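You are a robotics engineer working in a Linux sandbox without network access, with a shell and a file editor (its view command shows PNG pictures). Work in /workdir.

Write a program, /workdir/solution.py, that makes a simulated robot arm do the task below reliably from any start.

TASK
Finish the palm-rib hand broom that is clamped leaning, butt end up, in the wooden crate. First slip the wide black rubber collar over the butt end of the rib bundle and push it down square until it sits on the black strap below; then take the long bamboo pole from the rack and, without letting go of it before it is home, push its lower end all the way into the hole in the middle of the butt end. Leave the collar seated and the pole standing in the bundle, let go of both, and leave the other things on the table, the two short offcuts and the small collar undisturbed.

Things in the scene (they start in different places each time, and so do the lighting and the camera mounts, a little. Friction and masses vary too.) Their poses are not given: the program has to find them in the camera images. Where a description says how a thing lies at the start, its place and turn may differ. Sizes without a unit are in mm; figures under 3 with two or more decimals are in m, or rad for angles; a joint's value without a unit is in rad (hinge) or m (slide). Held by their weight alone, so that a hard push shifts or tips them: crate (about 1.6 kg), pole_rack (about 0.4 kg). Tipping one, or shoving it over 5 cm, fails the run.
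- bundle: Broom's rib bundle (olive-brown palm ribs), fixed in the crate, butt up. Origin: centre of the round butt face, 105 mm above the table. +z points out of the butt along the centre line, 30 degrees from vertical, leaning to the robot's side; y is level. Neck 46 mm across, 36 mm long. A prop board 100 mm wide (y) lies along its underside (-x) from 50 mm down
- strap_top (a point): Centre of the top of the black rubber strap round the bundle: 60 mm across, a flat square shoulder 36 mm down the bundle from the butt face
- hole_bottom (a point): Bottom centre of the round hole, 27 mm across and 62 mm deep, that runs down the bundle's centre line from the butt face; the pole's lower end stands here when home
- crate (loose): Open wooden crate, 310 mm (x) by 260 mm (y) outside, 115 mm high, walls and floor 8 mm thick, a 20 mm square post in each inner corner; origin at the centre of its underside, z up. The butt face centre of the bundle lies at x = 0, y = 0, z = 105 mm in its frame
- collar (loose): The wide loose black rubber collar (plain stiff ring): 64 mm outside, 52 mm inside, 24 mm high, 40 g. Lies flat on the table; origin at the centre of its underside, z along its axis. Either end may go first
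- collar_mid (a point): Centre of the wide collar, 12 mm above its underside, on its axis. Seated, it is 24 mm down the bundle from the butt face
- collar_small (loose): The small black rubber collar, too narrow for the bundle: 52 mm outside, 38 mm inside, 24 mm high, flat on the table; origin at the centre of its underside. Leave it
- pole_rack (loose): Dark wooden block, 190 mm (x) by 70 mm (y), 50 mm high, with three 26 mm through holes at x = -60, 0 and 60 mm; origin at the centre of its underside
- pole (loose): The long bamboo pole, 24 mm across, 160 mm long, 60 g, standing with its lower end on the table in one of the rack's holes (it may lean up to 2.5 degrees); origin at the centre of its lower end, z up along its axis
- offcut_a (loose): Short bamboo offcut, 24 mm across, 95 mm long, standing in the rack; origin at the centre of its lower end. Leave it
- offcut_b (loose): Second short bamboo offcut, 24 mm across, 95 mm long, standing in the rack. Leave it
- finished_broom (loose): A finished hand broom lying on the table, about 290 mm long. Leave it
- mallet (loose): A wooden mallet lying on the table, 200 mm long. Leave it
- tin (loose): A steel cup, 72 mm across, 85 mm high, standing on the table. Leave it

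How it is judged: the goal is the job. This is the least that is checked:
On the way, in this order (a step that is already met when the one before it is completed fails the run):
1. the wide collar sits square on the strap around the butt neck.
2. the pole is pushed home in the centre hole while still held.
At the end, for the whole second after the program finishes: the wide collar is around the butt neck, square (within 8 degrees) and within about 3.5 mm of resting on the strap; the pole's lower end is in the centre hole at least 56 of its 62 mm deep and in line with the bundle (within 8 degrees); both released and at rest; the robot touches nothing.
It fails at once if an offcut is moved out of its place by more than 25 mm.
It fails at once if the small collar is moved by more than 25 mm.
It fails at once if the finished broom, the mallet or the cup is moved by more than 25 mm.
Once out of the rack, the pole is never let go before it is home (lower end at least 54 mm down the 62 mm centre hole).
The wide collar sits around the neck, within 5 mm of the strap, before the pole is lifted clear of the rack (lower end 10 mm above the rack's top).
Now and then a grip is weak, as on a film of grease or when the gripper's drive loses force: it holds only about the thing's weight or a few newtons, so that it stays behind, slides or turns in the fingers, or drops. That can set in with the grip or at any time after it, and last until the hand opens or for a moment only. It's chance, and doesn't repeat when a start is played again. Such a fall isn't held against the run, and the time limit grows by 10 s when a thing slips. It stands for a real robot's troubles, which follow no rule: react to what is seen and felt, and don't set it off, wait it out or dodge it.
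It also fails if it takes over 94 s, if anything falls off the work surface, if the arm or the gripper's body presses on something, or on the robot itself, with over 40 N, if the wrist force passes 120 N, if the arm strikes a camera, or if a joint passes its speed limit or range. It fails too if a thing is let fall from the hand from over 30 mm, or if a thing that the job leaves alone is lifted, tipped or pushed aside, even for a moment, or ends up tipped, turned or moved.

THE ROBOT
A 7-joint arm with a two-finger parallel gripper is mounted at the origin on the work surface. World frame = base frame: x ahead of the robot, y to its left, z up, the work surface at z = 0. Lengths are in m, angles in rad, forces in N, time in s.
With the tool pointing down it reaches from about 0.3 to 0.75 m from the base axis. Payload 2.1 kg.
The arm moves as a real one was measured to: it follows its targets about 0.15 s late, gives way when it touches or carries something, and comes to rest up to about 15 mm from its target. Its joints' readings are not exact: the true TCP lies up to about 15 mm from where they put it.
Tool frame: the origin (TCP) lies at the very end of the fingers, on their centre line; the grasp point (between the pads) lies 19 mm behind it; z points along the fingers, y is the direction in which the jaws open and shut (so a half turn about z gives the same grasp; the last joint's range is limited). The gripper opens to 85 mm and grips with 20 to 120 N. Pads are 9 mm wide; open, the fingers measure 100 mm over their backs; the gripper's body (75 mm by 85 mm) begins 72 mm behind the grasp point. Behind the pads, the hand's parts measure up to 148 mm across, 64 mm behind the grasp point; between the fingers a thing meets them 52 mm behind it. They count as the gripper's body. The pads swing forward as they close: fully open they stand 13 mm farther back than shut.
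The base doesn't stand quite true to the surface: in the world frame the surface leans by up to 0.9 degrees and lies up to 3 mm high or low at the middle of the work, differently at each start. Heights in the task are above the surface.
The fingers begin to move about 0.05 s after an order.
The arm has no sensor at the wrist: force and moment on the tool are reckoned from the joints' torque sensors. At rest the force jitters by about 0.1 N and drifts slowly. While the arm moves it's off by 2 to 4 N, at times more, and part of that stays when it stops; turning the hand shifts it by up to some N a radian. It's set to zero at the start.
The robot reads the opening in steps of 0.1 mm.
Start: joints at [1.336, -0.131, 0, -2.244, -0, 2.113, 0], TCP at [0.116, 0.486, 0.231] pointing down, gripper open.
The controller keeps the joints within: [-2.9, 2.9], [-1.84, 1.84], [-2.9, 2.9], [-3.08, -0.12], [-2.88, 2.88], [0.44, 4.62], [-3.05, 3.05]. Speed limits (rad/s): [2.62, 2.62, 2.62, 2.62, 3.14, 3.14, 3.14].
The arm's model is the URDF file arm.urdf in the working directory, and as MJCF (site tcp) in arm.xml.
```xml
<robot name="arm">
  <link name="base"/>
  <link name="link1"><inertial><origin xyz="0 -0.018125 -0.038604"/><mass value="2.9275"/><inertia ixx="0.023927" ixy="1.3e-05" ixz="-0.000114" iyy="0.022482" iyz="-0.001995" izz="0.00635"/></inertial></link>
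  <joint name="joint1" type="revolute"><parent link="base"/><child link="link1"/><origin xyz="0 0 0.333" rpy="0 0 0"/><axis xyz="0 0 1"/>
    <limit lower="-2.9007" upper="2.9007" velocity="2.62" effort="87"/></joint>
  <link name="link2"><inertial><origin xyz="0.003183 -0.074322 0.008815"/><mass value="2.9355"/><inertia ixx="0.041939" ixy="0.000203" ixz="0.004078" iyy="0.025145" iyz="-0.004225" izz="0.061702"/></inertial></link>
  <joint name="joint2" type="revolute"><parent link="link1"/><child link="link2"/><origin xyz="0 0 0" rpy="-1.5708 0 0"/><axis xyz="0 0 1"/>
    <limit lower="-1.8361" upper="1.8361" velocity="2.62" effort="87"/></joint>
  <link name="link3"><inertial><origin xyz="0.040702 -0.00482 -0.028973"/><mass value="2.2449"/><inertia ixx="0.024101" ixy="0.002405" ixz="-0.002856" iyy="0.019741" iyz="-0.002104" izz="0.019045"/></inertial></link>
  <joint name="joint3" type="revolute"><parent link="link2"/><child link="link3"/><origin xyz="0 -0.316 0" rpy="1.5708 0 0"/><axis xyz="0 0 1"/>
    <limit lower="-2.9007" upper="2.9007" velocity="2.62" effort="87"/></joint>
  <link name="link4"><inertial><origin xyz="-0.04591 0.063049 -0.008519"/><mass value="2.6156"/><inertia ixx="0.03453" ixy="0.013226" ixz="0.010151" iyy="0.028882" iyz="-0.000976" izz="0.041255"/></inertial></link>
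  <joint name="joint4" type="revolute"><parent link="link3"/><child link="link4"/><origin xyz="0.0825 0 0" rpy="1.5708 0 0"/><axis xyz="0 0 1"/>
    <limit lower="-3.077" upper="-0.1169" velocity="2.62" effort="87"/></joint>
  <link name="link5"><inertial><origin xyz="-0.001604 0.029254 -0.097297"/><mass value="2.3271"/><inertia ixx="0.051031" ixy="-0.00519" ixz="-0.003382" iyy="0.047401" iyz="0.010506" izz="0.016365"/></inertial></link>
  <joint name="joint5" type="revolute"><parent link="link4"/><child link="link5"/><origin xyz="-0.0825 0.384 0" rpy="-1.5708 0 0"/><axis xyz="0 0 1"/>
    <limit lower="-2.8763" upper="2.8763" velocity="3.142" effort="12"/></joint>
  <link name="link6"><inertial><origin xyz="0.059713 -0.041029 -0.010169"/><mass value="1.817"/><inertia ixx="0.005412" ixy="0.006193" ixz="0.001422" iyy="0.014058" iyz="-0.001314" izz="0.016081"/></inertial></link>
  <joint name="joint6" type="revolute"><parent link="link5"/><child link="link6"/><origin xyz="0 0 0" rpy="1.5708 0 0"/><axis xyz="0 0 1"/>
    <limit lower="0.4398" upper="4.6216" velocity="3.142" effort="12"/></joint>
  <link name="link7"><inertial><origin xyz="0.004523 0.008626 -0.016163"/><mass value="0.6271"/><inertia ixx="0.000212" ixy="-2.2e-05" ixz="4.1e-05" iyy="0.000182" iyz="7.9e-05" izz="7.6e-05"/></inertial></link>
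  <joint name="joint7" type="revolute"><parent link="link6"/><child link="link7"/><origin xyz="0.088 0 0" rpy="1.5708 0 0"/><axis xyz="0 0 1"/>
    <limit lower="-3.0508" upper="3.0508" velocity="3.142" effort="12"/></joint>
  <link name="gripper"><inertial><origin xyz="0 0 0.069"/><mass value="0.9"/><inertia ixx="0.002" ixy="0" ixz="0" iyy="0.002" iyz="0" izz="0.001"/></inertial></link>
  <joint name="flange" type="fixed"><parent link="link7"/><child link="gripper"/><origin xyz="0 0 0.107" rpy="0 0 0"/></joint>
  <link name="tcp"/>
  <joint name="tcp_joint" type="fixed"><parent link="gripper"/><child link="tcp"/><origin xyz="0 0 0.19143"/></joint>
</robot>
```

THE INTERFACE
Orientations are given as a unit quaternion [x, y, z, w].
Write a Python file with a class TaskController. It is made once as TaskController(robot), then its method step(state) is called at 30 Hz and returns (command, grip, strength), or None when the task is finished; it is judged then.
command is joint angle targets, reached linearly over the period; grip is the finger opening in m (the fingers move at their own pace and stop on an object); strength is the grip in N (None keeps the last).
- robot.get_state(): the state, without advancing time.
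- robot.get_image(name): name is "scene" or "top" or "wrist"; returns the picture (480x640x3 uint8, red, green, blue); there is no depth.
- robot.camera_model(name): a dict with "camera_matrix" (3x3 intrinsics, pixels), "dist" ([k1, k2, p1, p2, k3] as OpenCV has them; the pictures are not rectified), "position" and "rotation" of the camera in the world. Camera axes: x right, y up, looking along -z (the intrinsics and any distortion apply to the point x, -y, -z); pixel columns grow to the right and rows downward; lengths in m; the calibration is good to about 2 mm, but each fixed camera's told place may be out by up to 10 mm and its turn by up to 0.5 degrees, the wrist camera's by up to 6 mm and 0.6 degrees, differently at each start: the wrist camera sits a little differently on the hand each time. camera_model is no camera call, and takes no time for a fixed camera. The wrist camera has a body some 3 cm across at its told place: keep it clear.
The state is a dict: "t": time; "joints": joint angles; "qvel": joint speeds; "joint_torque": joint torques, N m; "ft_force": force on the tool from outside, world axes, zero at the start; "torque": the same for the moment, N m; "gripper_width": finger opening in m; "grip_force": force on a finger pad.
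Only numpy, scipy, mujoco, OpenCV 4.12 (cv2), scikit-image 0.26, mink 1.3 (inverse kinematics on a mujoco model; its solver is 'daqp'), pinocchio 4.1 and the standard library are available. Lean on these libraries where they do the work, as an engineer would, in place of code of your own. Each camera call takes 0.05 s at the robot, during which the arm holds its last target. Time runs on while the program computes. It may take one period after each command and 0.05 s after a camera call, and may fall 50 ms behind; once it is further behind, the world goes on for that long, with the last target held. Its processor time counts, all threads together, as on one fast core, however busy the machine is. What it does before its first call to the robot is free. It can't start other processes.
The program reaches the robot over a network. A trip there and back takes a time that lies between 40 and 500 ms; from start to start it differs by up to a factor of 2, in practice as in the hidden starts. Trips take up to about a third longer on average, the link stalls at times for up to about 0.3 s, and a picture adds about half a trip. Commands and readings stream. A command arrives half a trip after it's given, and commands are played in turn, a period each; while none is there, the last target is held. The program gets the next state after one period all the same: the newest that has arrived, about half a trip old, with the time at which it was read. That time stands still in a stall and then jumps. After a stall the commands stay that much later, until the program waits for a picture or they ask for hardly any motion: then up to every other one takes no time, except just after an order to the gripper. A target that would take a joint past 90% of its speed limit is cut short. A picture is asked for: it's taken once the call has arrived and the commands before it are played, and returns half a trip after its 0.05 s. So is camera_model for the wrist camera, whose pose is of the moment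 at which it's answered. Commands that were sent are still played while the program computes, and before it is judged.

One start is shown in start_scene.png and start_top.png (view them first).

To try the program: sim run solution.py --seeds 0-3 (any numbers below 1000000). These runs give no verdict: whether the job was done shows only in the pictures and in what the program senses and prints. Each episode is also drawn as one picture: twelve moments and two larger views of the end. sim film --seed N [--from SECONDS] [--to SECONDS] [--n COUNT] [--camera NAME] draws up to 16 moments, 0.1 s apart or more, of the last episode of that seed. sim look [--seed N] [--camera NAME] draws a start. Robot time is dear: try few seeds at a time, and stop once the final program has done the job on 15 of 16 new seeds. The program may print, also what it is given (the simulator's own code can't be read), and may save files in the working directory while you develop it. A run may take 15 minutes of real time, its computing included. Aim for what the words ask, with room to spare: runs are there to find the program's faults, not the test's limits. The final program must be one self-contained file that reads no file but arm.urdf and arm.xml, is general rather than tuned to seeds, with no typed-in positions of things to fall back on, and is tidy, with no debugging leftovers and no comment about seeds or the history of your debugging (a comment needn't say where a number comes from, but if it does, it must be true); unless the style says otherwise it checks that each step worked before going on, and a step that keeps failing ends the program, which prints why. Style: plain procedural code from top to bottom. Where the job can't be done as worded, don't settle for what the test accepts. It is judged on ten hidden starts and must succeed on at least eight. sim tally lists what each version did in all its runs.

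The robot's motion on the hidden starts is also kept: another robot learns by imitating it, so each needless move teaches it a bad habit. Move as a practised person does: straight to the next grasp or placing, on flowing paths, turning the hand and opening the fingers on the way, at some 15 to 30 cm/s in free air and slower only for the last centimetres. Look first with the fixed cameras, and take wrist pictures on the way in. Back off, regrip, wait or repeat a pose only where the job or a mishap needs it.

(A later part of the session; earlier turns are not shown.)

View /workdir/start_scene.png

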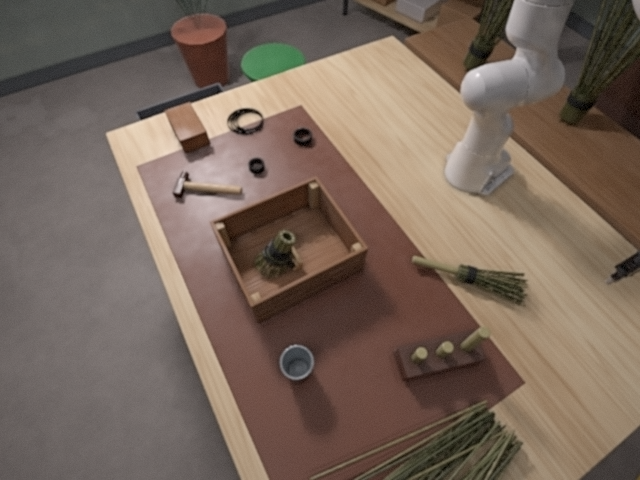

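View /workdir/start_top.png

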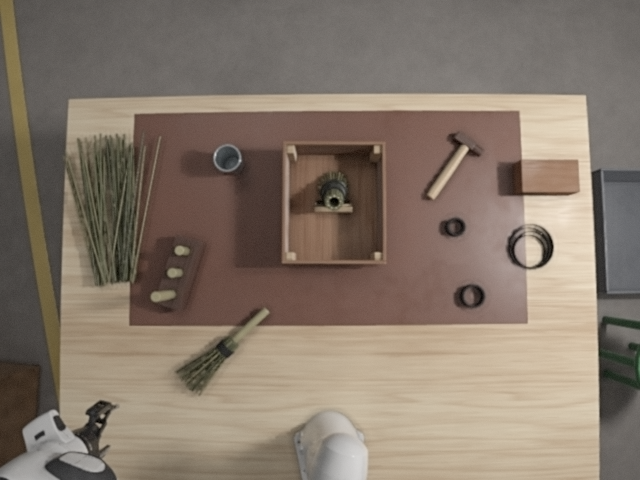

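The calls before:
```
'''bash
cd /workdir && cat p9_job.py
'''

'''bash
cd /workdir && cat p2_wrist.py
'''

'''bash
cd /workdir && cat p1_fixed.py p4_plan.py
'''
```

```text
# ----------------------------------------------------------------- the job

ATTEMPTS = 5
BUMP_FORCE = 12.0
PUSH_FORCE = 5.0
FIRM_GRIP = 10.0
ENTERED = 0.007  # from this depth on, the butt guides a thing


def survey(arm):
    """Find the crate, the wide collar and the long pole with the fixed cameras."""
    top, scene = fixed_view(arm, "top"), fixed_view(arm, "scene")
    crate = find_crate(top)
    butt = crate @ BUTT_IN_CRATE
    collar, small_collar = find_collars(top, crate)
    rack, pole = find_racked_pole(top, scene)
    # With the jaws in the plane in which the bundle leans, weight cannot swing the pole between the
    # pads. Of the two such turns, this is the one that keeps the last joint away from its stops.
    jaw_turn = np.copysign(np.pi / 2, -wrist_twist(crate @ FLIP))
    site = SimpleNamespace(first_top=top, top=top, parking=planned_pose(arm), butt=butt, butt_seen=False,
                           jaw_turn=jaw_turn, boxes=solid_boxes(crate, butt, rack, small_collar))
    return site, collar, pole


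def holding(arm, thing):
    return abs(arm.state["gripper_width"] - thing.width + 0.002) < 0.007


def depth_on_butt(site, pose):
    """How far down the bundle a thing's lower end is; negative if it is above or beside the butt."""
    x, y, z = transform(inverse(site.butt), pose[:3, 3])
    return -z if np.hypot(x, y) < 0.012 else -np.linalg.norm([x, y, z])


def is_racked(thing, pose):
    return thing is POLE and lean(pose) < 0.1 and pose[2, 3] < RACK_HEIGHT


def visible_outline(site, thing, pose):
    sunk = RACK_HEIGHT if is_racked(thing, pose) else np.clip(depth_on_butt(site, pose), 0, thing.depth)
    planted = thing is POLE and depth_on_butt(site, pose) > ENTERED
    return partial(planted_pole_outline if planted else thing.outline, sunk=sunk)


def measure_resting(view, site, thing, guess, fallen=False):
    """The exact pose of a thing that rests near the guess, or None if it is not there."""
    likeness, outline = thing.likeness(view.image), visible_outline(site, thing, guess)
    reach = 0.015 if depth_on_butt(site, guess) > 0 else 0.039
    offsets = lattice(span(reach, 0.003), span(reach, 0.003), [0.0])
    tilt_doubt = 0.002 if thing is COLLAR and lean(guess) < 0.05 else 0.04
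    pose, share = fit_outline(view, likeness, outline, search_outline(view, likeness, outline, [guess], offsets),
                              [0.01] * 3 + [tilt_doubt] * 2 + [0])
    if fallen and share < 0.6:
        rough = search_outline(view, likeness, outline, propped_poses(thing, guess), offsets)
        pose, share = max((pose, share), fit_outline(view, likeness, outline, rough, [0.01] * 3 + [0.15] * 2 + [0]),
                          key=lambda fit: fit[1])
    return pose if share > 0.35 else None


def propped_poses(thing, guess):
    """Ways in which a fallen thing may be propped up, with its middle above the guess's."""
    if thing is COLLAR:
        turns = [turn("ZY", [heading, tilt]) for tilt in np.radians([22, 45, 68, 90])
                 for heading in np.radians(np.arange(0, 360, 20))]
    else:
        heading = np.arctan2(guess[1, 2], guess[0, 2])
        turns = [turn("ZY", [heading + skew, np.pi / 2 + tilt]) for tilt in np.radians(span(48, 8))
                 for skew in np.radians(span(8, 4))]
    x, y, _ = transform(guess, thing.length / 2 * UP)
    return [shift(x, y, (thing.length * abs(tilted[2, 2]) + thing.width * np.sin(lean(tilted)) + CRATE_WALL) / 2)
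            @ tilted @ shift(z=-thing.length / 2) for tilted in turns]


def measure_grip(arm, view, site, thing, grip):
    """The grip as it really is, since the thing may have slid or turned; None if it is gone."""
    if not holding(arm, thing):
        return None
    hand = hand_pose(arm)
    expected = hand @ inverse(grip)
    likeness, outline = thing.likeness(view.image), visible_outline(site, thing, expected)
    pads = shift(z=-0.016)
    # The round pole stays between the narrow pads only if it is centred on them.
    slide, step, aside = (0.034, 1.5, 0.0004) if thing is POLE else (0.012, 5, 0.004)
    offsets = lattice(span(aside, 0.002), [0.0], span(slide, 0.002)) @ (hand @ turn("y", swing_of(grip)))[:3, :3].T
    guided = depth_on_butt(site, expected) > ENTERED
    doubt = [aside + 0.002 * abs(grip[2, 0]), 0.0005, 0.003, 0.004, 0.003 if guided else 0.03, 0.01 * abs(grip[2, 0])]
    swing_groups = [[0]] if guided else [[0], [step], [-step], span(8, step), span(60, step)]
    best_pose, best_share = None, 0.2
    for swings in swing_groups:
        poses = [hand @ pads @ turn("y", swing) @ inverse(grip @ pads) for swing in np.radians(swings)]
        rough = search_outline(view, likeness, outline, poses, offsets)
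        pose, share = fit_outline(view, likeness, outline, rough, doubt, inverse(rough) @ hand @ pads)
        if share > best_share + 0.05:
            best_pose, best_share = pose, share
        if best_share > 0.65:
            break
    return None if best_pose is None else inverse(best_pose) @ hand


def swing_of(grip):
    """The angle about the jaws' axis from the tool's direction to the held thing's."""
    return np.arctan2(-grip[2, 0], -grip[2, 2])


def travel(arm, target):
    """Take the empty hand to a pose, passing over everything on the table."""
    here = planned_pose(arm)
    if np.linalg.norm((target - here)[:2, 3]) < 0.08 and abs(target - here)[:3, :3].max() < 0.3:
        legs = [(target, BRISK)]
    else:
        legs = [] if here[2, 3] > TRAVEL_HEIGHT else [(at_least(here @ shift(z=-0.15), TRAVEL_HEIGHT - 0.02), FAST)]
        legs += crossing(legs[0][0] if legs else here, at_least(target @ shift(z=-0.03), TRAVEL_HEIGHT))
        legs.append((target, FAST))
    yield from move(arm, *legs)
    yield from hold(arm, 0.15)


def plan_grasp(arm, site, thing, pose):
    """The thing's pose, spun or reversed as its symmetry allows, and the grip to take on it."""
    if depth_on_butt(site, pose) > 0:
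        grip = END_ON_GRIP if thing is POLE else collar_grip(COLLAR_TILT)
        return make_pose(site.butt[:3, :3], pose[:3, 3]), grip_for_fitting(arm, site, thing, grip)
    if is_racked(thing, pose):
        return pose, turn("z", np.arctan2(site.butt[1, 0], site.butt[0, 0]) + site.jaw_turn) @ END_ON_GRIP
    if thing is COLLAR:
        return pose, grip_on_collar(arm, site, pose)
    return grip_on_fallen_pole(arm, site, pose)


def grasp(arm, site, thing, pose, grip, fallen):
    """Go to a thing and close the fingers on it. Returns its pose (None if it is not there) and the grip."""
    standoff = shift(z=-0.13 if fallen else -0.05 if thing is POLE else -0.06)
    arm.strength = thing.strength
    yield from travel(arm, pose @ grip @ standoff)
    seen = measure_resting(wrist_view(arm), site, thing, pose, fallen)
    if seen is None:
        return None, grip
    legs = []
    if fallen:
        # What lies round it is known from the top camera, so plan where that camera put it.
        to_top = shift(*((pose - seen) @ [0, 0, thing.length / 2, 1])[:2])
        pose, grip = plan_grasp(arm, site, thing, to_top @ seen)
        seen = inverse(to_top) @ pose
        legs = crossing(planned_pose(arm), seen @ grip @ standoff)
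    tool = seen @ grip
    legs += [(between(tool, tool @ standoff, 0.75), BRISK), (tool, 0.09)]
    arm.opening = thing.opening
    force = force_gauge(arm)
    if (yield from move(arm, *legs, stop=lambda: np.linalg.norm(force()) > BUMP_FORCE)):
        yield from set_fingers(arm, 0.0)
    return seen, grip


def carry(arm, site, thing, grip):
    """Lift the thing clear and bring it to just short of the butt. False if it was lost or put back."""
    start = planned_pose(arm)
    racked = is_racked(thing, start @ inverse(grip))
    lift = (start @ shift(z=-0.18), BRISK) if racked else (at_least(start, 0.2), FAST)
    over = site.butt @ shift(z=0.1) @ grip
    # The collar waits farther off, on the camera's line of sight, so that the butt shows through it.
    eye = (grip @ arm.mount)[:3, 3]
    near = site.butt @ (shift(z=0.016) if thing is POLE else shift(*0.045 * unit(eye)[:2], 0.033)) @ grip
    force = force_gauge(arm)

    def can_put_back(margin):
        *aside, up = (planned_pose(arm) - start)[:3, 3]
        return np.hypot(*aside) < 0.003 + margin and (thing is COLLAR or (racked and up < 0.03 + margin))

    def trouble():
        return (not holding(arm, thing) or np.linalg.norm(force()) > BUMP_FORCE
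                or (arm.state["grip_force"] < FIRM_GRIP and can_put_back(0)))

    if (yield from move(arm, lift, *crossing(lift[0], over), (near, BRISK), stop=trouble)):
        return True
    if not holding(arm, thing):
        return False
    if can_put_back(0.02):
        yield from move(arm, (between(start, planned_pose(arm), 0.3), BRISK), (start, SLOW),
                        stop=lambda: not holding(arm, thing) or np.linalg.norm(force()) > BUMP_FORCE)
        return False
    yield from move(arm, (shift(z=0.06) @ hand_pose(arm), BRISK), (over, BRISK), (between(over, near, 0.5), BRISK))
    return True


def correct_hand_turn(arm, view, site):
    """Learn from the crate's edges how the hand is really turned; the joints are a little out."""
    seen, share = measure_crate(view, site.butt)
    if share > 0.2:
        to_hand = inverse(hand_pose(arm))
        turning = arm.config.get_frame_jacobian("tcp", "site")[3:]
        error = Rotation.from_matrix((to_hand @ site.butt @ inverse(to_hand @ seen))[:3, :3]).as_rotvec()
        arm.offsets = arm.offsets + turning.T @ np.linalg.solve(turning @ turning.T + 0.2 * np.eye(3), error)
        site.butt = make_pose(site.butt[:3, :3], (hand_pose(arm) @ to_hand @ site.butt)[:3, 3])


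def look_at_fit(arm, view, site, thing, grip):
    """Measure the held thing and the butt in one picture. Returns the grip and whether the butt showed."""
    grip = measure_grip(arm, view, site, thing, grip)
    if grip is None:
        return None, False
    pose = hand_pose(arm) @ inverse(grip)
    _, clutter, _ = outline_in_view(view, visible_outline(site, thing, pose), pose)
    butt = measure_butt(view, site.butt, *((0.018, 0.002) if site.butt_seen else (0.036, 0.012)), clutter)
    if butt is not None:
        site.butt, site.butt_seen = butt, True
    return grip, butt is not None


def line_up(arm, site, thing, grip):
    """Look and correct until the way in is short enough to trust. Returns the grip, None if it is lost."""
    turn_known = False
    for look in range(ATTEMPTS):
        yield from hold(arm, 0.15)
        view = wrist_view(arm)
        grip, butt_showed = look_at_fit(arm, view, site, thing, grip)
        if grip is None:
            return None
        if butt_showed and not turn_known:
            correct_hand_turn(arm, view, site)
            turn_known = True
        adopt_position(arm)
        offset = inverse(site.butt) @ hand_pose(arm) @ inverse(grip)
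        centred = np.hypot(*offset[:2, 3]) < (0.035 if thing is COLLAR else 0.003 + 0.0005 * look)
        entry = solve_joints(arm, site.butt @ grip, arm.plan[-1])
        if butt_showed and centred and entry is not None and abs(entry - arm.plan[-1]).max() < 0.4:
            return grip
        aim = shift(z=0.01) if butt_showed else shift(*0.016 * spokes(3)[look % 3] + 0.04 * UP)
        yield from move(arm, (site.butt @ aim @ grip, 0.1))
    raise JobFailed(f"the {thing.name} could not be lined up with the butt")


def push_home(arm, site, thing, grip):
    """Push the thing down the bundle's centre line. Returns whether something stopped it."""
    gap = transform(inverse(site.butt), (planned_pose(arm) @ inverse(grip))[:3, 3])[2]
    entry_speed = CREEP if thing is POLE else 2 * CREEP
    stages = [(0.6 * gap, 2 * entry_speed), (0.3 * gap, entry_speed), (-0.005, entry_speed),
              (-0.012, SLOW), (0.006 - thing.depth, SLOW), (-thing.depth, CREEP), (-thing.depth - 0.008, CREEP)]
    legs = [(site.butt @ shift(z=z) @ grip, speed) for z, speed in stages if z < max(gap, -thing.depth)]
    gauge = force_gauge(arm)

    def stop():
        force = gauge()
        return force @ site.butt[:3, 2] > PUSH_FORCE or np.linalg.norm(force) > BUMP_FORCE or not holding(arm, thing)

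    ran_out = yield from move(arm, *legs, stop=stop, touching=True)
    yield from hold(arm, 0.07, touching=True)
    return not ran_out or stop()


def fit(arm, site, thing, grip):
    """Bring a grasped thing home on the butt. Returns whether it is, and where it was last known to be."""
    entered = depth_on_butt(site, hand_pose(arm) @ inverse(grip)) > ENTERED
    grip = grip_for_fitting(arm, site, thing, grip)
    if not entered and not (yield from carry(arm, site, thing, grip)):
        return False, hand_pose(arm) @ inverse(grip)
    for _ in range(ATTEMPTS):
        measured = grip if entered else (yield from line_up(arm, site, thing, grip))
        if measured is not None:
            grip = measured
            stopped = yield from push_home(arm, site, thing, grip)
            measured, _ = look_at_fit(arm, wrist_view(arm), site, thing, grip)
        if measured is None and not holding(arm, thing):
            return False, hand_pose(arm) @ inverse(grip)
        grip = grip if measured is None else measured
        pose = hand_pose(arm) @ inverse(grip)
        short = thing.depth - depth_on_butt(site, pose)
        # The pole's hidden end is known to some 3 mm only, so feeling the bottom counts too.
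        if measured is not None and short < (0.0055 if thing is POLE and stopped else 0.003):
            return True, pose
        print(f"The {thing.name} stopped {short * 1000:.0f} mm short; backing off to line up again.")
        entered = False
        back = shift(*site.butt[:3, 2] * (thing.depth - min(short, thing.depth) + 0.012))
        yield from move(arm, (back @ hand_pose(arm), SLOW), touching=True)
    raise JobFailed(f"the {thing.name} does not go home")


def let_go(arm, thing, pushing):
    """Open the fingers, easing off a push so that the arm does not spring forward."""
    if pushing:
        for joints in np.linspace(arm.plan[-1], arm.state["joints"], 5)[1:]:
            yield command(arm, joints, touching=True)
    yield from set_fingers(arm, thing.opening, touching=pushing)
    if arm.state["gripper_width"] < thing.width + 0.004:
        raise JobFailed("the fingers do not open")


def find_fallen(arm, site, thing):
    """Take the arm out of the top camera's way and look for the thing."""
    yield from travel(arm, site.parking)
    site.top = fixed_view(arm, "top")
    return (find_fallen_pole if thing is POLE else find_fallen_collar)(site.top, site.first_top)


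def install(arm, site, thing, pose):
    """Fetch a thing, fit it to the butt and let go, fetching it again if it gets away."""
    pose, grip = plan_grasp(arm, site, thing, pose)
    fallen = put_back = False
    misses = 0
    for _ in range(ATTEMPTS):
        if put_back:
            yield from set_fingers(arm, 0.0)
        else:
            pose, grip = yield from grasp(arm, site, thing, pose, grip, fallen)
        misses = 0 if holding(arm, thing) else misses + 1
        home, last_known = (False, pose) if misses else (yield from fit(arm, site, thing, grip))
        put_back = holding(arm, thing)
        yield from let_go(arm, thing, pushing=home)
        if home:
            return
        print(f"No firm hold on the {thing.name}; taking it again.")
        known = last_known is not None and misses < 2
        fallen = False
        if put_back or (known and np.linalg.norm((last_known - pose)[:2, 3]) < 0.012):
            continue
        if known and depth_on_butt(site, last_known) > 0:
            pose = site.butt @ shift(z=-thing.depth)
        else:
            pose, fallen, misses = (yield from find_fallen(arm, site, thing)), True, 0
        pose, grip = plan_grasp(arm, site, thing, pose)
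    raise JobFailed(f"the {thing.name} got away {ATTEMPTS} times")


def do_job(arm):
    wake_up(arm)
    site, collar, pole = survey(arm)
    yield from install(arm, site, COLLAR, collar)
    yield from install(arm, site, POLE, pole)
    yield from move(arm, (planned_pose(arm) @ shift(z=-0.09), FAST))
    yield from hold(arm, 0.1)
    print("Done: the collar is seated and the pole stands in the bundle.")


class TaskController:
    def __init__(self, robot):
        self.arm = make_arm(robot)
        self.job = do_job(self.arm)

    def step(self, state):
        self.arm.state = state
        try:
            return next(self.job, None)
        except JobFailed as reason:
            print(f"Stopped: {reason}.")
            return None
```

```text
# -------------------------------------- exact poses, from the wrist camera
# An outline function takes the camera's place in a thing's frame, and returns
# points on the thing's outline with the directions along it and out of it.
# sunk is how far the thing stands in the rack or on the butt, which hide part of it.

UP = np.array([0.0, 0.0, 1.0])


def pad_outline(_):
    """The end, the inner corner and the far edge of each pad of the open hand."""
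    x, y, z = PAD_CORNER
    rows = []
    for side in (-1, 1):
        inward = [0, -side, 0]
        rows += [([-x, side * (y + d), z], [0, 1, 0], UP) for d in np.linspace(0.001, 0.005, 6)]
        rows += [([d, side * y, z], [1, 0, 0], inward) for d in span(0.003, 0.001)]
        rows += [([x, side * y, z - d], UP, inward) for d in np.linspace(0.003, 0.032, 12)]
    return np.array(rows, float).transpose(1, 0, 2)


def cylinder_outline(eye, radius, low, high, count):
    out = spokes(count)
    facing = out @ eye > radius
    rows = []
    for z, end_seen, sign in ((low, eye[2] < low, -1), (high, eye[2] > high, 1)):
        rim = out[facing != end_seen]
        rows.append([radius * rim + z * UP, np.cross(UP, rim), rim + sign * UP])
    if np.hypot(*eye[:2]) > radius:
        heights = np.arange(low + 0.004, high - 0.003, 0.007)[:, None]
        for sign in (-1, 1):
            angle = np.arctan2(eye[1], eye[0]) + sign * np.arccos(radius / np.hypot(*eye[:2]))
            side = np.tile([np.cos(angle), np.sin(angle), 0], (len(heights), 1))
            rows.append([radius * side + heights * UP, np.broadcast_to(UP, side.shape), side])
    return np.concatenate(rows, axis=1)


def collar_outline(eye, sunk):
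    rows = [cylinder_outline(eye, COLLAR_RADIUS - FACET, BEVEL, COLLAR_HEIGHT - BEVEL, 48)]
    out, bore = spokes(40), COLLAR_BORE + FACET / 2
    for z in (BEVEL, COLLAR_HEIGHT - BEVEL) if sunk < 0.008 else ():
        rim = bore * out + z * UP
        at_other_end = rim + (eye - rim) * (COLLAR_HEIGHT - 2 * z) / (eye[2] - z + 1e-9)
        see_through = np.linalg.norm(at_other_end[:, :2], axis=1) < bore
        rows.append(np.array([rim, np.cross(UP, out), -out])[:, see_through])
    return np.concatenate(rows, axis=1)


def pole_outline(eye, sunk):
    return cylinder_outline(eye, POLE_RADIUS - FACET, sunk + BEVEL, POLE_LENGTH - BEVEL, 48)


def planted_pole_outline(eye, sunk):
    """Without the pole's foot, which does not stand out against the butt."""
    rows = pole_outline(eye, sunk)
    return rows[:, rows[0, :, 2] > sunk + 0.02]


def crate_outline(eye):
    """The crate's rim and the edges of its floor, in the butt's frame."""
    to_butt, eye = inverse(BUTT_IN_CRATE), transform(BUTT_IN_CRATE, eye)
    rows = []
    for out in spokes(4):
        along = np.cross(UP, out)
        for inset, z in ((0, CRATE_HEIGHT), (CRATE_WALL, CRATE_HEIGHT), (CRATE_WALL, CRATE_WALL)):
            half = np.r_[CRATE_HALF - inset, 0]
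            if z == CRATE_HEIGHT or out @ eye < abs(out) @ half - 0.02:
                rows += [(transform(to_butt, (out + share * along) * half + z * UP),
                          to_butt[:3, :3] @ along, to_butt[:3, :3] @ out) for share in span(0.8, 0.08)]
    return np.array(rows).transpose(1, 0, 2)


def outline_in_view(view, outline, pose):
    """Outline points in the thing's frame, their pixels and outward pixel normals."""
    points, along, out = outline(transform(inverse(pose), view.pose[:3, 3]))
    pixels, ahead, outside = project(view, transform(pose, [points, points + 1e-4 * along, points + 1e-4 * out]))
    normals = unit((ahead - pixels)[:, ::-1] * [1, -1])
    normals *= np.sign(np.sum(normals * (outside - pixels), 1, keepdims=True))
    shown = np.all((pixels > 5) & (pixels < CLEAR_VIEW), axis=1)
    shown[0] |= not shown.any()
    return points[shown], pixels[shown], normals[shown]


def search_outline(view, likeness, outline, poses, offsets):
    """The pose, among poses moved by world offsets, whose outline stands out best."""
    smooth = blur(likeness, 1.5)
    offsets = offsets.reshape(-1, 1, 3)
    best_score, best_pose = -np.inf, None
    for pose in poses:
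        points, _, normals = (part[::2] for part in outline_in_view(view, outline, pose))
        pixels = project(view, transform(pose, points) + offsets)
        contrast = sample(smooth, pixels - 3 * normals) - sample(smooth, pixels + 3 * normals)
        scores = np.tanh(contrast / 0.25).sum(1)
        if scores.max() > best_score:
            best_score, best_pose = scores.max(), shift(*offsets[scores.argmax(), 0]) @ pose
    return best_pose


def nudged(pose, change):
    return pose @ make_pose(cv2.Rodrigues(change[3:])[0], change[:3])


def fit_outline(view, likeness, outline, pose, doubt, pivot=np.eye(4)):
    """Pull an outline onto the edges where the likeness falls off, or onto any if it is None.

    doubt says how far the pose may be out along and about the axes of pivot, a frame on the thing.
    Returns the pose and the share of the outline that lies on an edge.
    """
    at_pivot, back = pose @ pivot, inverse(pivot)

    def placed(change):
        return nudged(at_pivot, change * doubt) @ back

    change = np.zeros(6)
    colours = blur(view.image, 0.6)
    for reach in (7, 4, 2.5):
        points, pixels, normals = outline_in_view(view, outline, placed(change))
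        steps = span(reach + 1, 0.25)
        across = pixels[:, None] + steps[:, None] * normals[:, None]
        colour = sample(colours, across)
        strength = np.linalg.norm(colour[:, 2:-6] - colour[:, 6:-2], axis=2)
        if likeness is not None:
            profile = sample(likeness, across)
            strength *= np.clip((profile[:, :-8] - profile[:, 8:]) / 0.15, 0, 1)
        strength = gaussian_filter1d(strength, 1.5, axis=1)
        found = strength.max(1) > 2.5
        edges = pixels + steps[4:-4][strength.argmax(1), None] * normals

        def misfit(change):
            moved = project(view, transform(placed(change), points))
            miss = np.sum((moved - edges) * normals, 1)[found] / (reach / 5)
            return np.r_[reach / 5 * np.sign(miss) * np.sqrt(np.log1p(miss ** 2)), 0.7 * change]

        fit = least_squares(misfit, change, max_nfev=8)
        change = fit.x
    whole = outline(transform(inverse(pose), view.pose[:3, 3])).shape[1]
    return placed(change), np.sum(abs(fit.fun[:-6]) < 0.65) / whole


def calibrate_mount(view):
    """The wrist camera's true pose on the hand, from a view given in the tool frame."""
    red, _, blue = log_colours(view.image)
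    likeness = blue - 1.8 * red
    offsets = lattice(span(0.009, 0.001), span(0.009, 0.001), span(0.006, 0.002))
    hand = search_outline(view, likeness, pad_outline, [np.eye(4)], offsets)
    hand, share = fit_outline(view, likeness, pad_outline, hand, [0.004] * 3 + [0.002, 0.002, 0.006])
    if share < 0.5:
        raise JobFailed("the wrist camera does not show the fingers")
    return inverse(hand) @ view.pose


def search_butt(view, butt, reach, depths):
    """The butt's place to a millimetre or two: a ring of pale spots round a plain middle."""
    cell = 0.0005
    green = np.sqrt(np.float32(view.image[..., 1]))
    sight = unit(butt[:3, 3] - view.pose[:3, 3])
    plane = transform(butt, lattice(span(reach + 0.02, cell), span(reach + 0.02, cell), [0.0])[:, :, 0])
    template = np.zeros((81, 81))
    for size, weight in ((1.0, 1.0), (0.55, -0.5)):
        template[tuple(np.int32(size * RIB_RING_RADIUS * spokes(RIB_COUNT)[:, :2] / cell + 40.5).T)] = weight

    def match(depth):
        face = plane + depth * sight
        smooth = blur(sample(green, project(view, face)), 2.6)
        xx, yy, xy = (cv2.Sobel(smooth, -1, *order) for order in ((2, 0), (0, 2), (1, 1)))
        spots = np.clip(-(xx + yy) / 2 - np.hypot((xx - yy) / 2, xy), 0, 0.3)
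        scores = cv2.matchTemplate(spots, blur(template, 1.5), cv2.TM_CCORR)
        row, column = np.unravel_index(scores.argmax(), scores.shape)
        return scores.max(), *face[row + 40, column + 40]

    return make_pose(butt[:3, :3], max(match(depth) for depth in depths)[1:])


def find_rib_ends(view, butt, clutter):
    """The rib ends that show clear of the clutter pixels: places on the butt, and pixels."""
    rows = 20
    ring = np.roll(spokes(rows * RIB_COUNT), rows // 2, axis=0)
    ring = np.vstack([ring[-rows:], ring, ring[:rows]])
    pixels = project(view, transform(butt, ring[:, None] * (RIB_RING_RADIUS + span(0.0036, 0.0003))[:, None]))
    red = sample(blur(view.image[..., 0], 0.4), pixels)
    gaps = cv2.morphologyEx(red[:, 10:15].mean(1, keepdims=True), cv2.MORPH_OPEN, np.ones((rows + 1, 1)))
    spots = blur(np.maximum(red - gaps, 0), 1.0)
    window = np.linalg.norm(lattice(span(10, 1), span(12, 1)), axis=2) < 10
    found = []
    for index, rib in enumerate(RIB_RING_RADIUS * spokes(RIB_COUNT), 1):
        patch = np.s_[index * rows:(index + 1) * rows + 1]
        peak = spots[patch][6:-6, 8:-8].max()
        if peak > 6:
            weight = np.clip(spots[patch] / peak - 0.4, 0, 0.3) * window
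            pixel = np.tensordot(weight, pixels[patch], 2) / weight.sum()
            if np.all(np.linalg.norm(clutter - pixel, axis=1) > 3):
                found.append([*rib, *pixel])
    return np.hsplit(np.reshape(found, (-1, 5)), [3])


def measure_butt(view, butt, reach, depth_doubt, clutter):
    """The butt's exact place, from its rib ends, or None if too few of them agree."""
    sight = unit(butt[:3, 3] - view.pose[:3, 3])
    pixel_size = np.linalg.norm(butt[:3, 3] - view.pose[:3, 3]) / view.matrix[0, 0]
    rough = search_butt(view, butt, reach, span(1.5 * depth_doubt, 0.012))

    def placed(change):
        return nudged(rough, np.r_[change[:3], 0, 0, change[3]])

    def misses(change):
        return (project(view, transform(placed(change), ribs)) - pixels) * pixel_size

    def misfit(change):
        deeper = sight @ (placed(change)[:3, 3] - butt[:3, 3])
        return np.r_[(misses(change) * weights[:, None]).ravel() / 0.0002, deeper / depth_doubt, change[3] / 0.03]

    change = np.zeros(4)
    for tolerance in (0.002, 0.0007, 0.0004):
        ribs, pixels = find_rib_ends(view, placed(change), clutter)
        if len(ribs) < 5:
            return None
        errors = np.linalg.norm(misses(change), axis=1)
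        weights = 1 / (1 + (errors / tolerance) ** 2)
        change = least_squares(misfit, change, x_scale=[0.001] * 3 + [0.02]).x
    return make_pose(butt[:3, :3], placed(change)[:3, 3]) if np.sum(errors < 0.0004) >= 5 else None


def measure_crate(view, butt):
    """The butt's pose with its turn corrected by the crate's edges, and the share of them found."""
    points, pixels, normals = outline_in_view(view, crate_outline, butt)
    red, green, blue = log_colours(view.image)
    smooth = blur(cv2.merge([green, 3 * (red - green), 3 * (green - blue)]), 1.7)
    turns = Rotation.from_rotvec(lattice(*[span(3.6, 1.2)] * 3).reshape(-1, 3), degrees=True).as_matrix()
    sight = unit(butt[:3, 3] - view.pose[:3, 3])

    def match(depth):
        pixels = project(view, transform(butt, points @ turns.transpose(0, 2, 1)) + depth * sight)
        contrast = sample(smooth, pixels + 2.5 * normals) - sample(smooth, pixels - 2.5 * normals)
        scores = np.tanh(np.linalg.norm(contrast, axis=2) / 0.25).mean(1)
        return scores.max(), depth, scores.argmax()

    _, depth, best = max(match(depth) for depth in span(0.004, 0.004))
    rough = shift(*depth * sight) @ butt @ make_pose(turns[best], 0)
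    return fit_outline(view, None, crate_outline, rough, [0.001, 0.001, 0.003] + [0.02] * 3)
```

```text
# ------------------------------------------- the layout, from fixed cameras

BUTT_IN_CRATE = shift(z=BUTT_HEIGHT) @ turn("y", -BUTT_LEAN)
CELL = 0.003
TABLE = lattice(np.arange(0.15, 0.96, CELL), span(0.6, CELL))


def plan_view(view, image, height):
    """The image resampled on the table's grid, true for things at this height."""
    return sample(image, project(view, np.dstack([TABLE, np.full(TABLE.shape[:2], height)])))


def beside(plan, offset):
    """For each cell of a plan, the value found at this offset from it."""
    move = np.float32([[1, 0, -offset[1] / CELL], [0, 1, -offset[0] / CELL]])
    return cv2.warpAffine(plan, move, plan.shape[::-1], borderMode=cv2.BORDER_REPLICATE)


def best_cell(scores):
    cell = np.unravel_index(scores.argmax(), scores.shape)
    return scores[cell], *TABLE[cell]


def find_crate(top):
    """The crate's pose, from its pale rim and corner posts."""
    red, green, blue = cv2.split(plan_view(top, cv2.merge(log_colours(top.image)), CRATE_HEIGHT))
    rim = np.minimum(cv2.morphologyEx(red, cv2.MORPH_TOPHAT, disc(11)), 0.3) + np.clip(green - blue, 0.1, 0.25)
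    rim -= blur(rim, 4)
    corners = np.array([[1, 1], [1, -1], [-1, -1], [-1, 1]])
    shapes = np.array([corners * (CRATE_HALF - CRATE_WALL / 2)]
                      + [corner * (CRATE_HALF - 0.018) + corners * 0.008 for corner in corners])

    def match(yaw):
        cells = shapes @ turn("z", yaw)[:2, :2].T / CELL + 70
        walls, *posts = np.int32(np.round(cells[..., ::-1] * 16))
        template = np.zeros((141, 141), np.uint8)
        cv2.polylines(template, [walls], True, 255, 1, cv2.LINE_AA, 4)
        cv2.fillPoly(template, posts, 255, cv2.LINE_AA, 4)
        return *best_cell(cv2.filter2D(rim, -1, np.float32(template / template.sum()))), yaw

    rough_yaw = max(match(yaw) for yaw in np.radians(span(45, 3)))[-1]
    score, x, y, yaw = max(match(rough_yaw + extra) for extra in np.radians(span(1.5, 0.5)))
    if score < 0.03:
        raise JobFailed("the crate is not in the top picture")
    return shift(x, y) @ turn("z", yaw)


def find_collars(top, crate):
    """The wide collar's pose, and the small collar's if it lies near enough to matter (else None)."""
    red = plan_view(top, np.log(np.float32(top.image[..., 0]) + 10), 0.018)
    outside = np.any(abs((TABLE - crate[:2, 3]) @ crate[:2, :2]) > CRATE_HALF + 0.02, axis=2)

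    def around(radius):
        return np.array([beside(red, spoke * radius) for spoke in spokes(16)])

    ring = np.minimum(around(COLLAR_RADIUS + 0.007), around(COLLAR_BORE - 0.009)) - around(COLLAR_RADIUS - 0.003)
    score, *wide = best_cell(np.clip(ring, -0.3, 0.3).mean(0) * outside)
    if score < 0.07:
        raise JobFailed("the wide collar is not in the top picture")
    distance = np.linalg.norm(TABLE - wide, axis=2)
    blot = around(SMALL_COLLAR_RADIUS + 0.007) - around(SMALL_COLLAR_RADIUS - 0.004)
    score, *small = best_cell(np.clip(blot, -0.3, 0.25).mean(0) * (outside & (distance > 0.055) & (distance < 0.15)))
    return shift(*wide), shift(*small) if score > 0.14 else None


def find_racked_pole(top, scene):
    """The poses of the rack and the pole: find three sticks in a row, then see which is the long one."""
    views = (top, scene)
    maps = [np.minimum(cv2.morphologyEx(bamboo_likeness(view.image, 1), cv2.MORPH_TOPHAT, np.ones((19, 19))), 1.0)
            for view in views]
    sticks = blur(plan_view(top, maps[0], 0.08), 2)

    def match_row(step):
        on = np.min([beside(sticks, k * step) for k in (-1, 0, 1)], 0)
        between = np.mean([beside(sticks, k * step) for k in (-1.4, -0.5, 0.5, 1.4)], 0)
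        return *best_cell(on - between), *step

    score, x, y, *step = max(match_row(RACK_PITCH * spoke) for spoke in spokes(72)[:36])
    if score < 0.3:
        raise JobFailed("the rack is not in the top picture")
    holes = np.array([x, y, 0]) + np.outer([-1, 0, 1], step)

    def match_silhouettes(view, bamboo, long_one):
        centre = np.round(project(view, holes[1] + [0, 0, 0.1]))
        template = np.zeros((101, 101), np.uint8)
        for index, hole in enumerate(holes):
            heights = (RACK_HEIGHT, POLE_LENGTH if index == long_one else OFFCUT_LENGTH)
            ends = np.vstack([hole + [0, 0, z] + POLE_RADIUS * spokes(24) for z in heights])
            hull = cv2.convexHull(np.int32((project(view, ends) - centre + 50) * 16))
            cv2.fillConvexPoly(template, hull, 255, cv2.LINE_AA, 4)
        scores = cv2.matchTemplate(cv2.getRectSubPix(bamboo, (133, 133), tuple(centre)), np.float32(template),
                                   cv2.TM_CCOEFF_NORMED, mask=np.float32(cv2.dilate(template, disc(9)) > 0))
        _, best, _, place = cv2.minMaxLoc(np.nan_to_num(scores, posinf=0))
        return best, np.array(place) - 16

    matches = [[match_silhouettes(view, bamboo, k) for view, bamboo in zip(views, maps)] for k in range(3)]
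    long_one = np.argmax([in_top[0] + in_scene[0] for in_top, in_scene in matches])
    pixel = project(top, holes[long_one] + [0, 0, POLE_LENGTH]) + matches[long_one][0][1]
    rack = shift(x, y) @ turn("z", np.arctan2(step[1], step[0]))
    return rack, shift(*point_at_height(top, pixel, POLE_LENGTH)[:2])


def find_fallen_collar(top, first_top):
    """A rough pose for the collar: the blackest patch that is new since the first picture."""
    def blackness(image):
        red, _, blue = log_colours(image)
        return np.clip(np.minimum(3 * (blue - red) + 1, 4 * (np.median(red) - red)), 0, 1)

    new = blackness(top.image) - cv2.dilate(blackness(first_top.image), disc(3))
    score, x, y = best_cell(blur(plan_view(top, np.clip(new - 0.3, 0, 1), 0.02), 8))
    if score < 0.03:
        raise JobFailed("the collar fell and is not to be seen")
    return shift(x, y)


def find_fallen_pole(top, first_top):
    """A rough, level pose for the pole: the bamboo streak that is new since the first picture."""
    def yellowness(image):
        red, green, _ = log_colours(image)
        return green - 0.85 * red

    new = plan_view(top, np.clip((yellowness(top.image) - yellowness(first_top.image)) / 0.15, 0, 1), 0.02)
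    new = blur(new, 1.5) - blur(new, 8)
    score, x, y, heading = max(
        (*best_cell(np.mean([beside(new, d * turn("z", heading)[:, 0]) for d in span(0.072, 0.012)], 0)), heading)
        for heading in np.radians(np.arange(0, 180, 5)))
    if score < 0.2:
        raise JobFailed("the pole fell and is not to be seen")
    return shift(x, y, POLE_RADIUS) @ turn("ZY", [heading, np.pi / 2]) @ shift(z=-POLE_LENGTH / 2)


def free_room(top, own_cells):
    """For each table cell, the distance to the nearest pale thing outside own_cells."""
    red = plan_view(top, log_colours(top.image)[0], 0.015)
    usual = cv2.medianBlur(np.uint8(red * 40), 31) / 40
    taken = np.minimum(cv2.morphologyEx(red, cv2.MORPH_TOPHAT, np.ones((25, 25))), red - usual) > 0.2
    taken = cv2.morphologyEx(np.uint8(taken & ~own_cells), cv2.MORPH_OPEN, disc(3))
    return cv2.distanceTransform(1 - taken, cv2.DIST_L2, 5) * CELL


# ------------------------------------------------------ grasps and routes
# A grip is the tool's pose in the frame of the thing that it holds.

Thing = namedtuple("Thing", "name likeness outline length width opening strength depth")
COLLAR = Thing("collar", rubber_likeness, collar_outline, COLLAR_HEIGHT, 2 * COLLAR_RADIUS,
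               opening=0.079, strength=40.0, depth=NECK_LENGTH)
POLE = Thing("pole", bamboo_likeness, pole_outline, POLE_LENGTH, 2 * POLE_RADIUS,
             opening=0.055, strength=60.0, depth=HOLE_DEPTH)

FLIP = turn("x", np.pi)
END_ON_GRIP = shift(z=POLE_LENGTH - 0.04) @ FLIP
COLLAR_TILT = np.radians(18)  # keeps the hand near upright at the butt, where the wrist would lock straight
TRAVEL_HEIGHT = 0.225
AMPLE_ROOM = 0.014


def hand_points(opening):
    """Points on the outside of the fingers and the gripper's body, in the tool frame."""
    half = opening / 2
    depths = [0.006, 0.030, 0.045, 0.060, 0.083, 0.091, 0.120, 0.170]
    thicknesses = [0.0045, 0.007, 0.014, 0.019, 0.020, 0.0375, 0.0375, 0.0375]
    widths = [half + 0.008, half + 0.016, half + 0.024, half + 0.030, 0.074, 0.043, 0.043, 0.043]
    square = lattice([-1, 0, 1], span(1, 0.5), [-1]).reshape(-1, 3)
    square = square[square[:, :2].any(1)]
    layers = [square[(abs(square[:, 1]) == 1) | (depth > 0.07)] * [thickness, width, depth]
              for depth, thickness, width in zip(depths, thicknesses, widths)]
    return np.vstack(layers)


def solid_boxes(crate, butt, rack, small_collar):
    """Boxes (pose, half sizes) for the bundle, its prop board, the rack, the small collar and the crate."""
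    (x, y), z, half = CRATE_HALF - CRATE_WALL / 2, CRATE_HEIGHT / 2, CRATE_WALL / 2
    boxes = [(butt @ shift(z=-0.025), [0.018, 0.018, 0.025]),
             (butt @ shift(z=-0.09), [0.036, 0.036, 0.04]),
             (butt @ shift(-0.046, 0, -0.08), [0.01, 0.05, 0.03]),
             (rack, [0.095, 0.035, RACK_HEIGHT]),
             (rack, [RACK_PITCH + POLE_RADIUS, POLE_RADIUS, OFFCUT_LENGTH])]
    if small_collar is not None:
        boxes += [(small_collar @ turn("z", yaw), [0.022, 0.022, COLLAR_HEIGHT]) for yaw in (0, np.pi / 4)]
    for side in (-1, 1):
        boxes += [(crate @ shift(side * x, 0, z), [half, y, z]), (crate @ shift(0, side * y, z), [x, half, z])]
        boxes += [(crate @ shift(side * (x - 0.014), end * (y - 0.014), z), [0.01, 0.01, z]) for end in (-1, 1)]
    return boxes


def clearance(arm, site, tool, opening):
    """The hand's least distance from the solid boxes as it comes in along its own axis."""
    points = np.vstack([hand_points(opening), arm.mount[:3, 3] + 0.025 * np.vstack([spokes(4), UP])])
    points = transform(tool, np.vstack([points - back * UP for back in (0, 0.012, 0.024, 0.06)]))
    return min(np.linalg.norm(np.maximum(abs((points - pose[:3, 3]) @ pose[:3, :3]) - half, 0), axis=1).min()
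               for pose, half in site.boxes)


def bearing(pose):
    return np.arctan2(pose[1, 3], pose[0, 3])


def wrist_twist(tool):
    """How far the hand is turned about the vertical, counted from the arm's own bearing."""
    return wrapped(np.arctan2(tool[1, 0] + tool[0, 1], tool[0, 0] - tool[1, 1]) - bearing(tool))


def reachable(arm, tool):
    guess = np.array([bearing(tool), 0.1, 0, -2.3, 0, 2.4, -wrist_twist(tool)])
    return abs(guess[6]) < 2.85 and solve_joints(arm, tool, guess, rounds=40) is not None


def choose_grip(arm, site, thing, pose, options):
    """Of options (cost, grip), the one that leaves most room round the hand for its cost."""
    own = np.min([np.linalg.norm(TABLE - transform(pose, z * UP)[:2], axis=2)
                  for z in np.arange(0, thing.length + 0.01, 0.02)], 0) < thing.width / 2 + 0.007
    room = free_room(site.top, own)
    best_score, best_grip = -np.inf, None
    for cost, grip in sorted(options, key=lambda option: option[0]):
        if AMPLE_ROOM - cost <= best_score:
            break
        tool = pose @ grip
        if lean(tool @ FLIP) > np.radians(46):
            continue
        points = transform(tool, hand_points(thing.opening))
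        cells = (points[points[:, 2] < max(0.04, tool[2, 3] + 0.01), :2] - TABLE[0, 0]) / CELL
        gap = min(AMPLE_ROOM, clearance(arm, site, tool, thing.opening), sample(room, cells[None, :, ::-1]).min())
        if gap > 0.002 and gap - cost > best_score and reachable(arm, tool):
            best_score, best_grip = gap - cost, grip
    if best_grip is None:
        raise JobFailed(f"there is no room to grasp the {thing.name}")
    return best_grip


def collar_grip(tilt):
    return shift(z=0.014) @ turn("y", tilt) @ shift(z=-0.015) @ FLIP


def grip_on_collar(arm, site, collar):
    """Across the collar, with the hand turned and tilted to suit the reach and what lies near."""
    options = []
    for extra in np.radians(np.arange(-72, 46, 9)):
        tilted = collar_grip(COLLAR_TILT + extra)
        for x, y, _ in spokes(48):
            grip = make_pose([[x, -y, 0], [y, x, 0], UP], 0) @ tilted
            tool = collar @ grip
            stretch = max(np.hypot(*transform(tool, -0.3 * UP)[:2]) - 0.70, 0)
            options.append((0.015 * abs(extra) + 0.002 * abs(wrist_twist(tool)) + 0.05 * stretch, grip))
    return choose_grip(arm, site, COLLAR, collar, options)


def grip_on_fallen_pole(arm, site, pole):
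    """The pole's pose, turned end for end if that is handier, and a grip slanting to its lower end."""
    ends = (np.eye(4), shift(z=POLE_LENGTH) @ FLIP)
    options = [(0.02 * abs(slant - np.radians(55)) + 0.1 * abs(along - 0.115)
                + 0.001 * abs(wrist_twist(pole @ grip)), grip)
               for end in ends for along in (0.1, 0.115, 0.13, 0.145) for slant in np.radians(np.arange(25, 90, 10))
               for grip in [end @ shift(z=along) @ turn("y", -slant) @ shift(z=-0.005) @ FLIP]]
    grip = choose_grip(arm, site, POLE, pole, options)
    end = ends[int(grip[2, 2] > 0)]
    return pole @ end, inverse(end) @ grip


def grip_for_fitting(arm, site, thing, grip):
    """The same hold, spun about the thing's axis so that the hand can follow it home."""
    grip = turn("z", np.arctan2(-grip[0, 1], -grip[1, 1])) @ grip
    for spin in sorted(np.radians(span(180, 15)), key=abs):
        spun = turn("z", spin + (site.jaw_turn if thing is POLE else 0)) @ grip
        home, entry = (site.butt @ shift(z=z) @ spun for z in (-thing.depth - 0.01, 0.1))
        if (lean(home @ FLIP) < np.radians(46) and clearance(arm, site, home, thing.opening) > 0.003
                and reachable(arm, home) and reachable(arm, entry)):
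            return spun
    raise JobFailed(f"the {thing.name} cannot be fitted the way it is held")


def at_least(pose, height):
    return shift(z=max(height - pose[2, 3], 0)) @ pose


def crossing(start, end):
    """Legs from start to end, swinging round the base or unwinding the wrist where that is needed."""
    middle = between(start, end, 0.5)
    if abs(wrapped(wrist_twist(middle) - (wrist_twist(start) + wrist_twist(end)) / 2)) > np.pi / 2:
        middle[:3, :3] = (turn("z", bearing(middle) + (wrist_twist(start) + wrist_twist(end)) / 2) @ FLIP)[:3, :3]
    middle[:2, 3] *= max(1, 0.42 / np.linalg.norm(middle[:2, 3]))
    straight = np.allclose(middle, between(start, end, 0.5), atol=0.02)
    return [(end, FAST)] if straight else [(middle, FAST), (end, FAST)]
```

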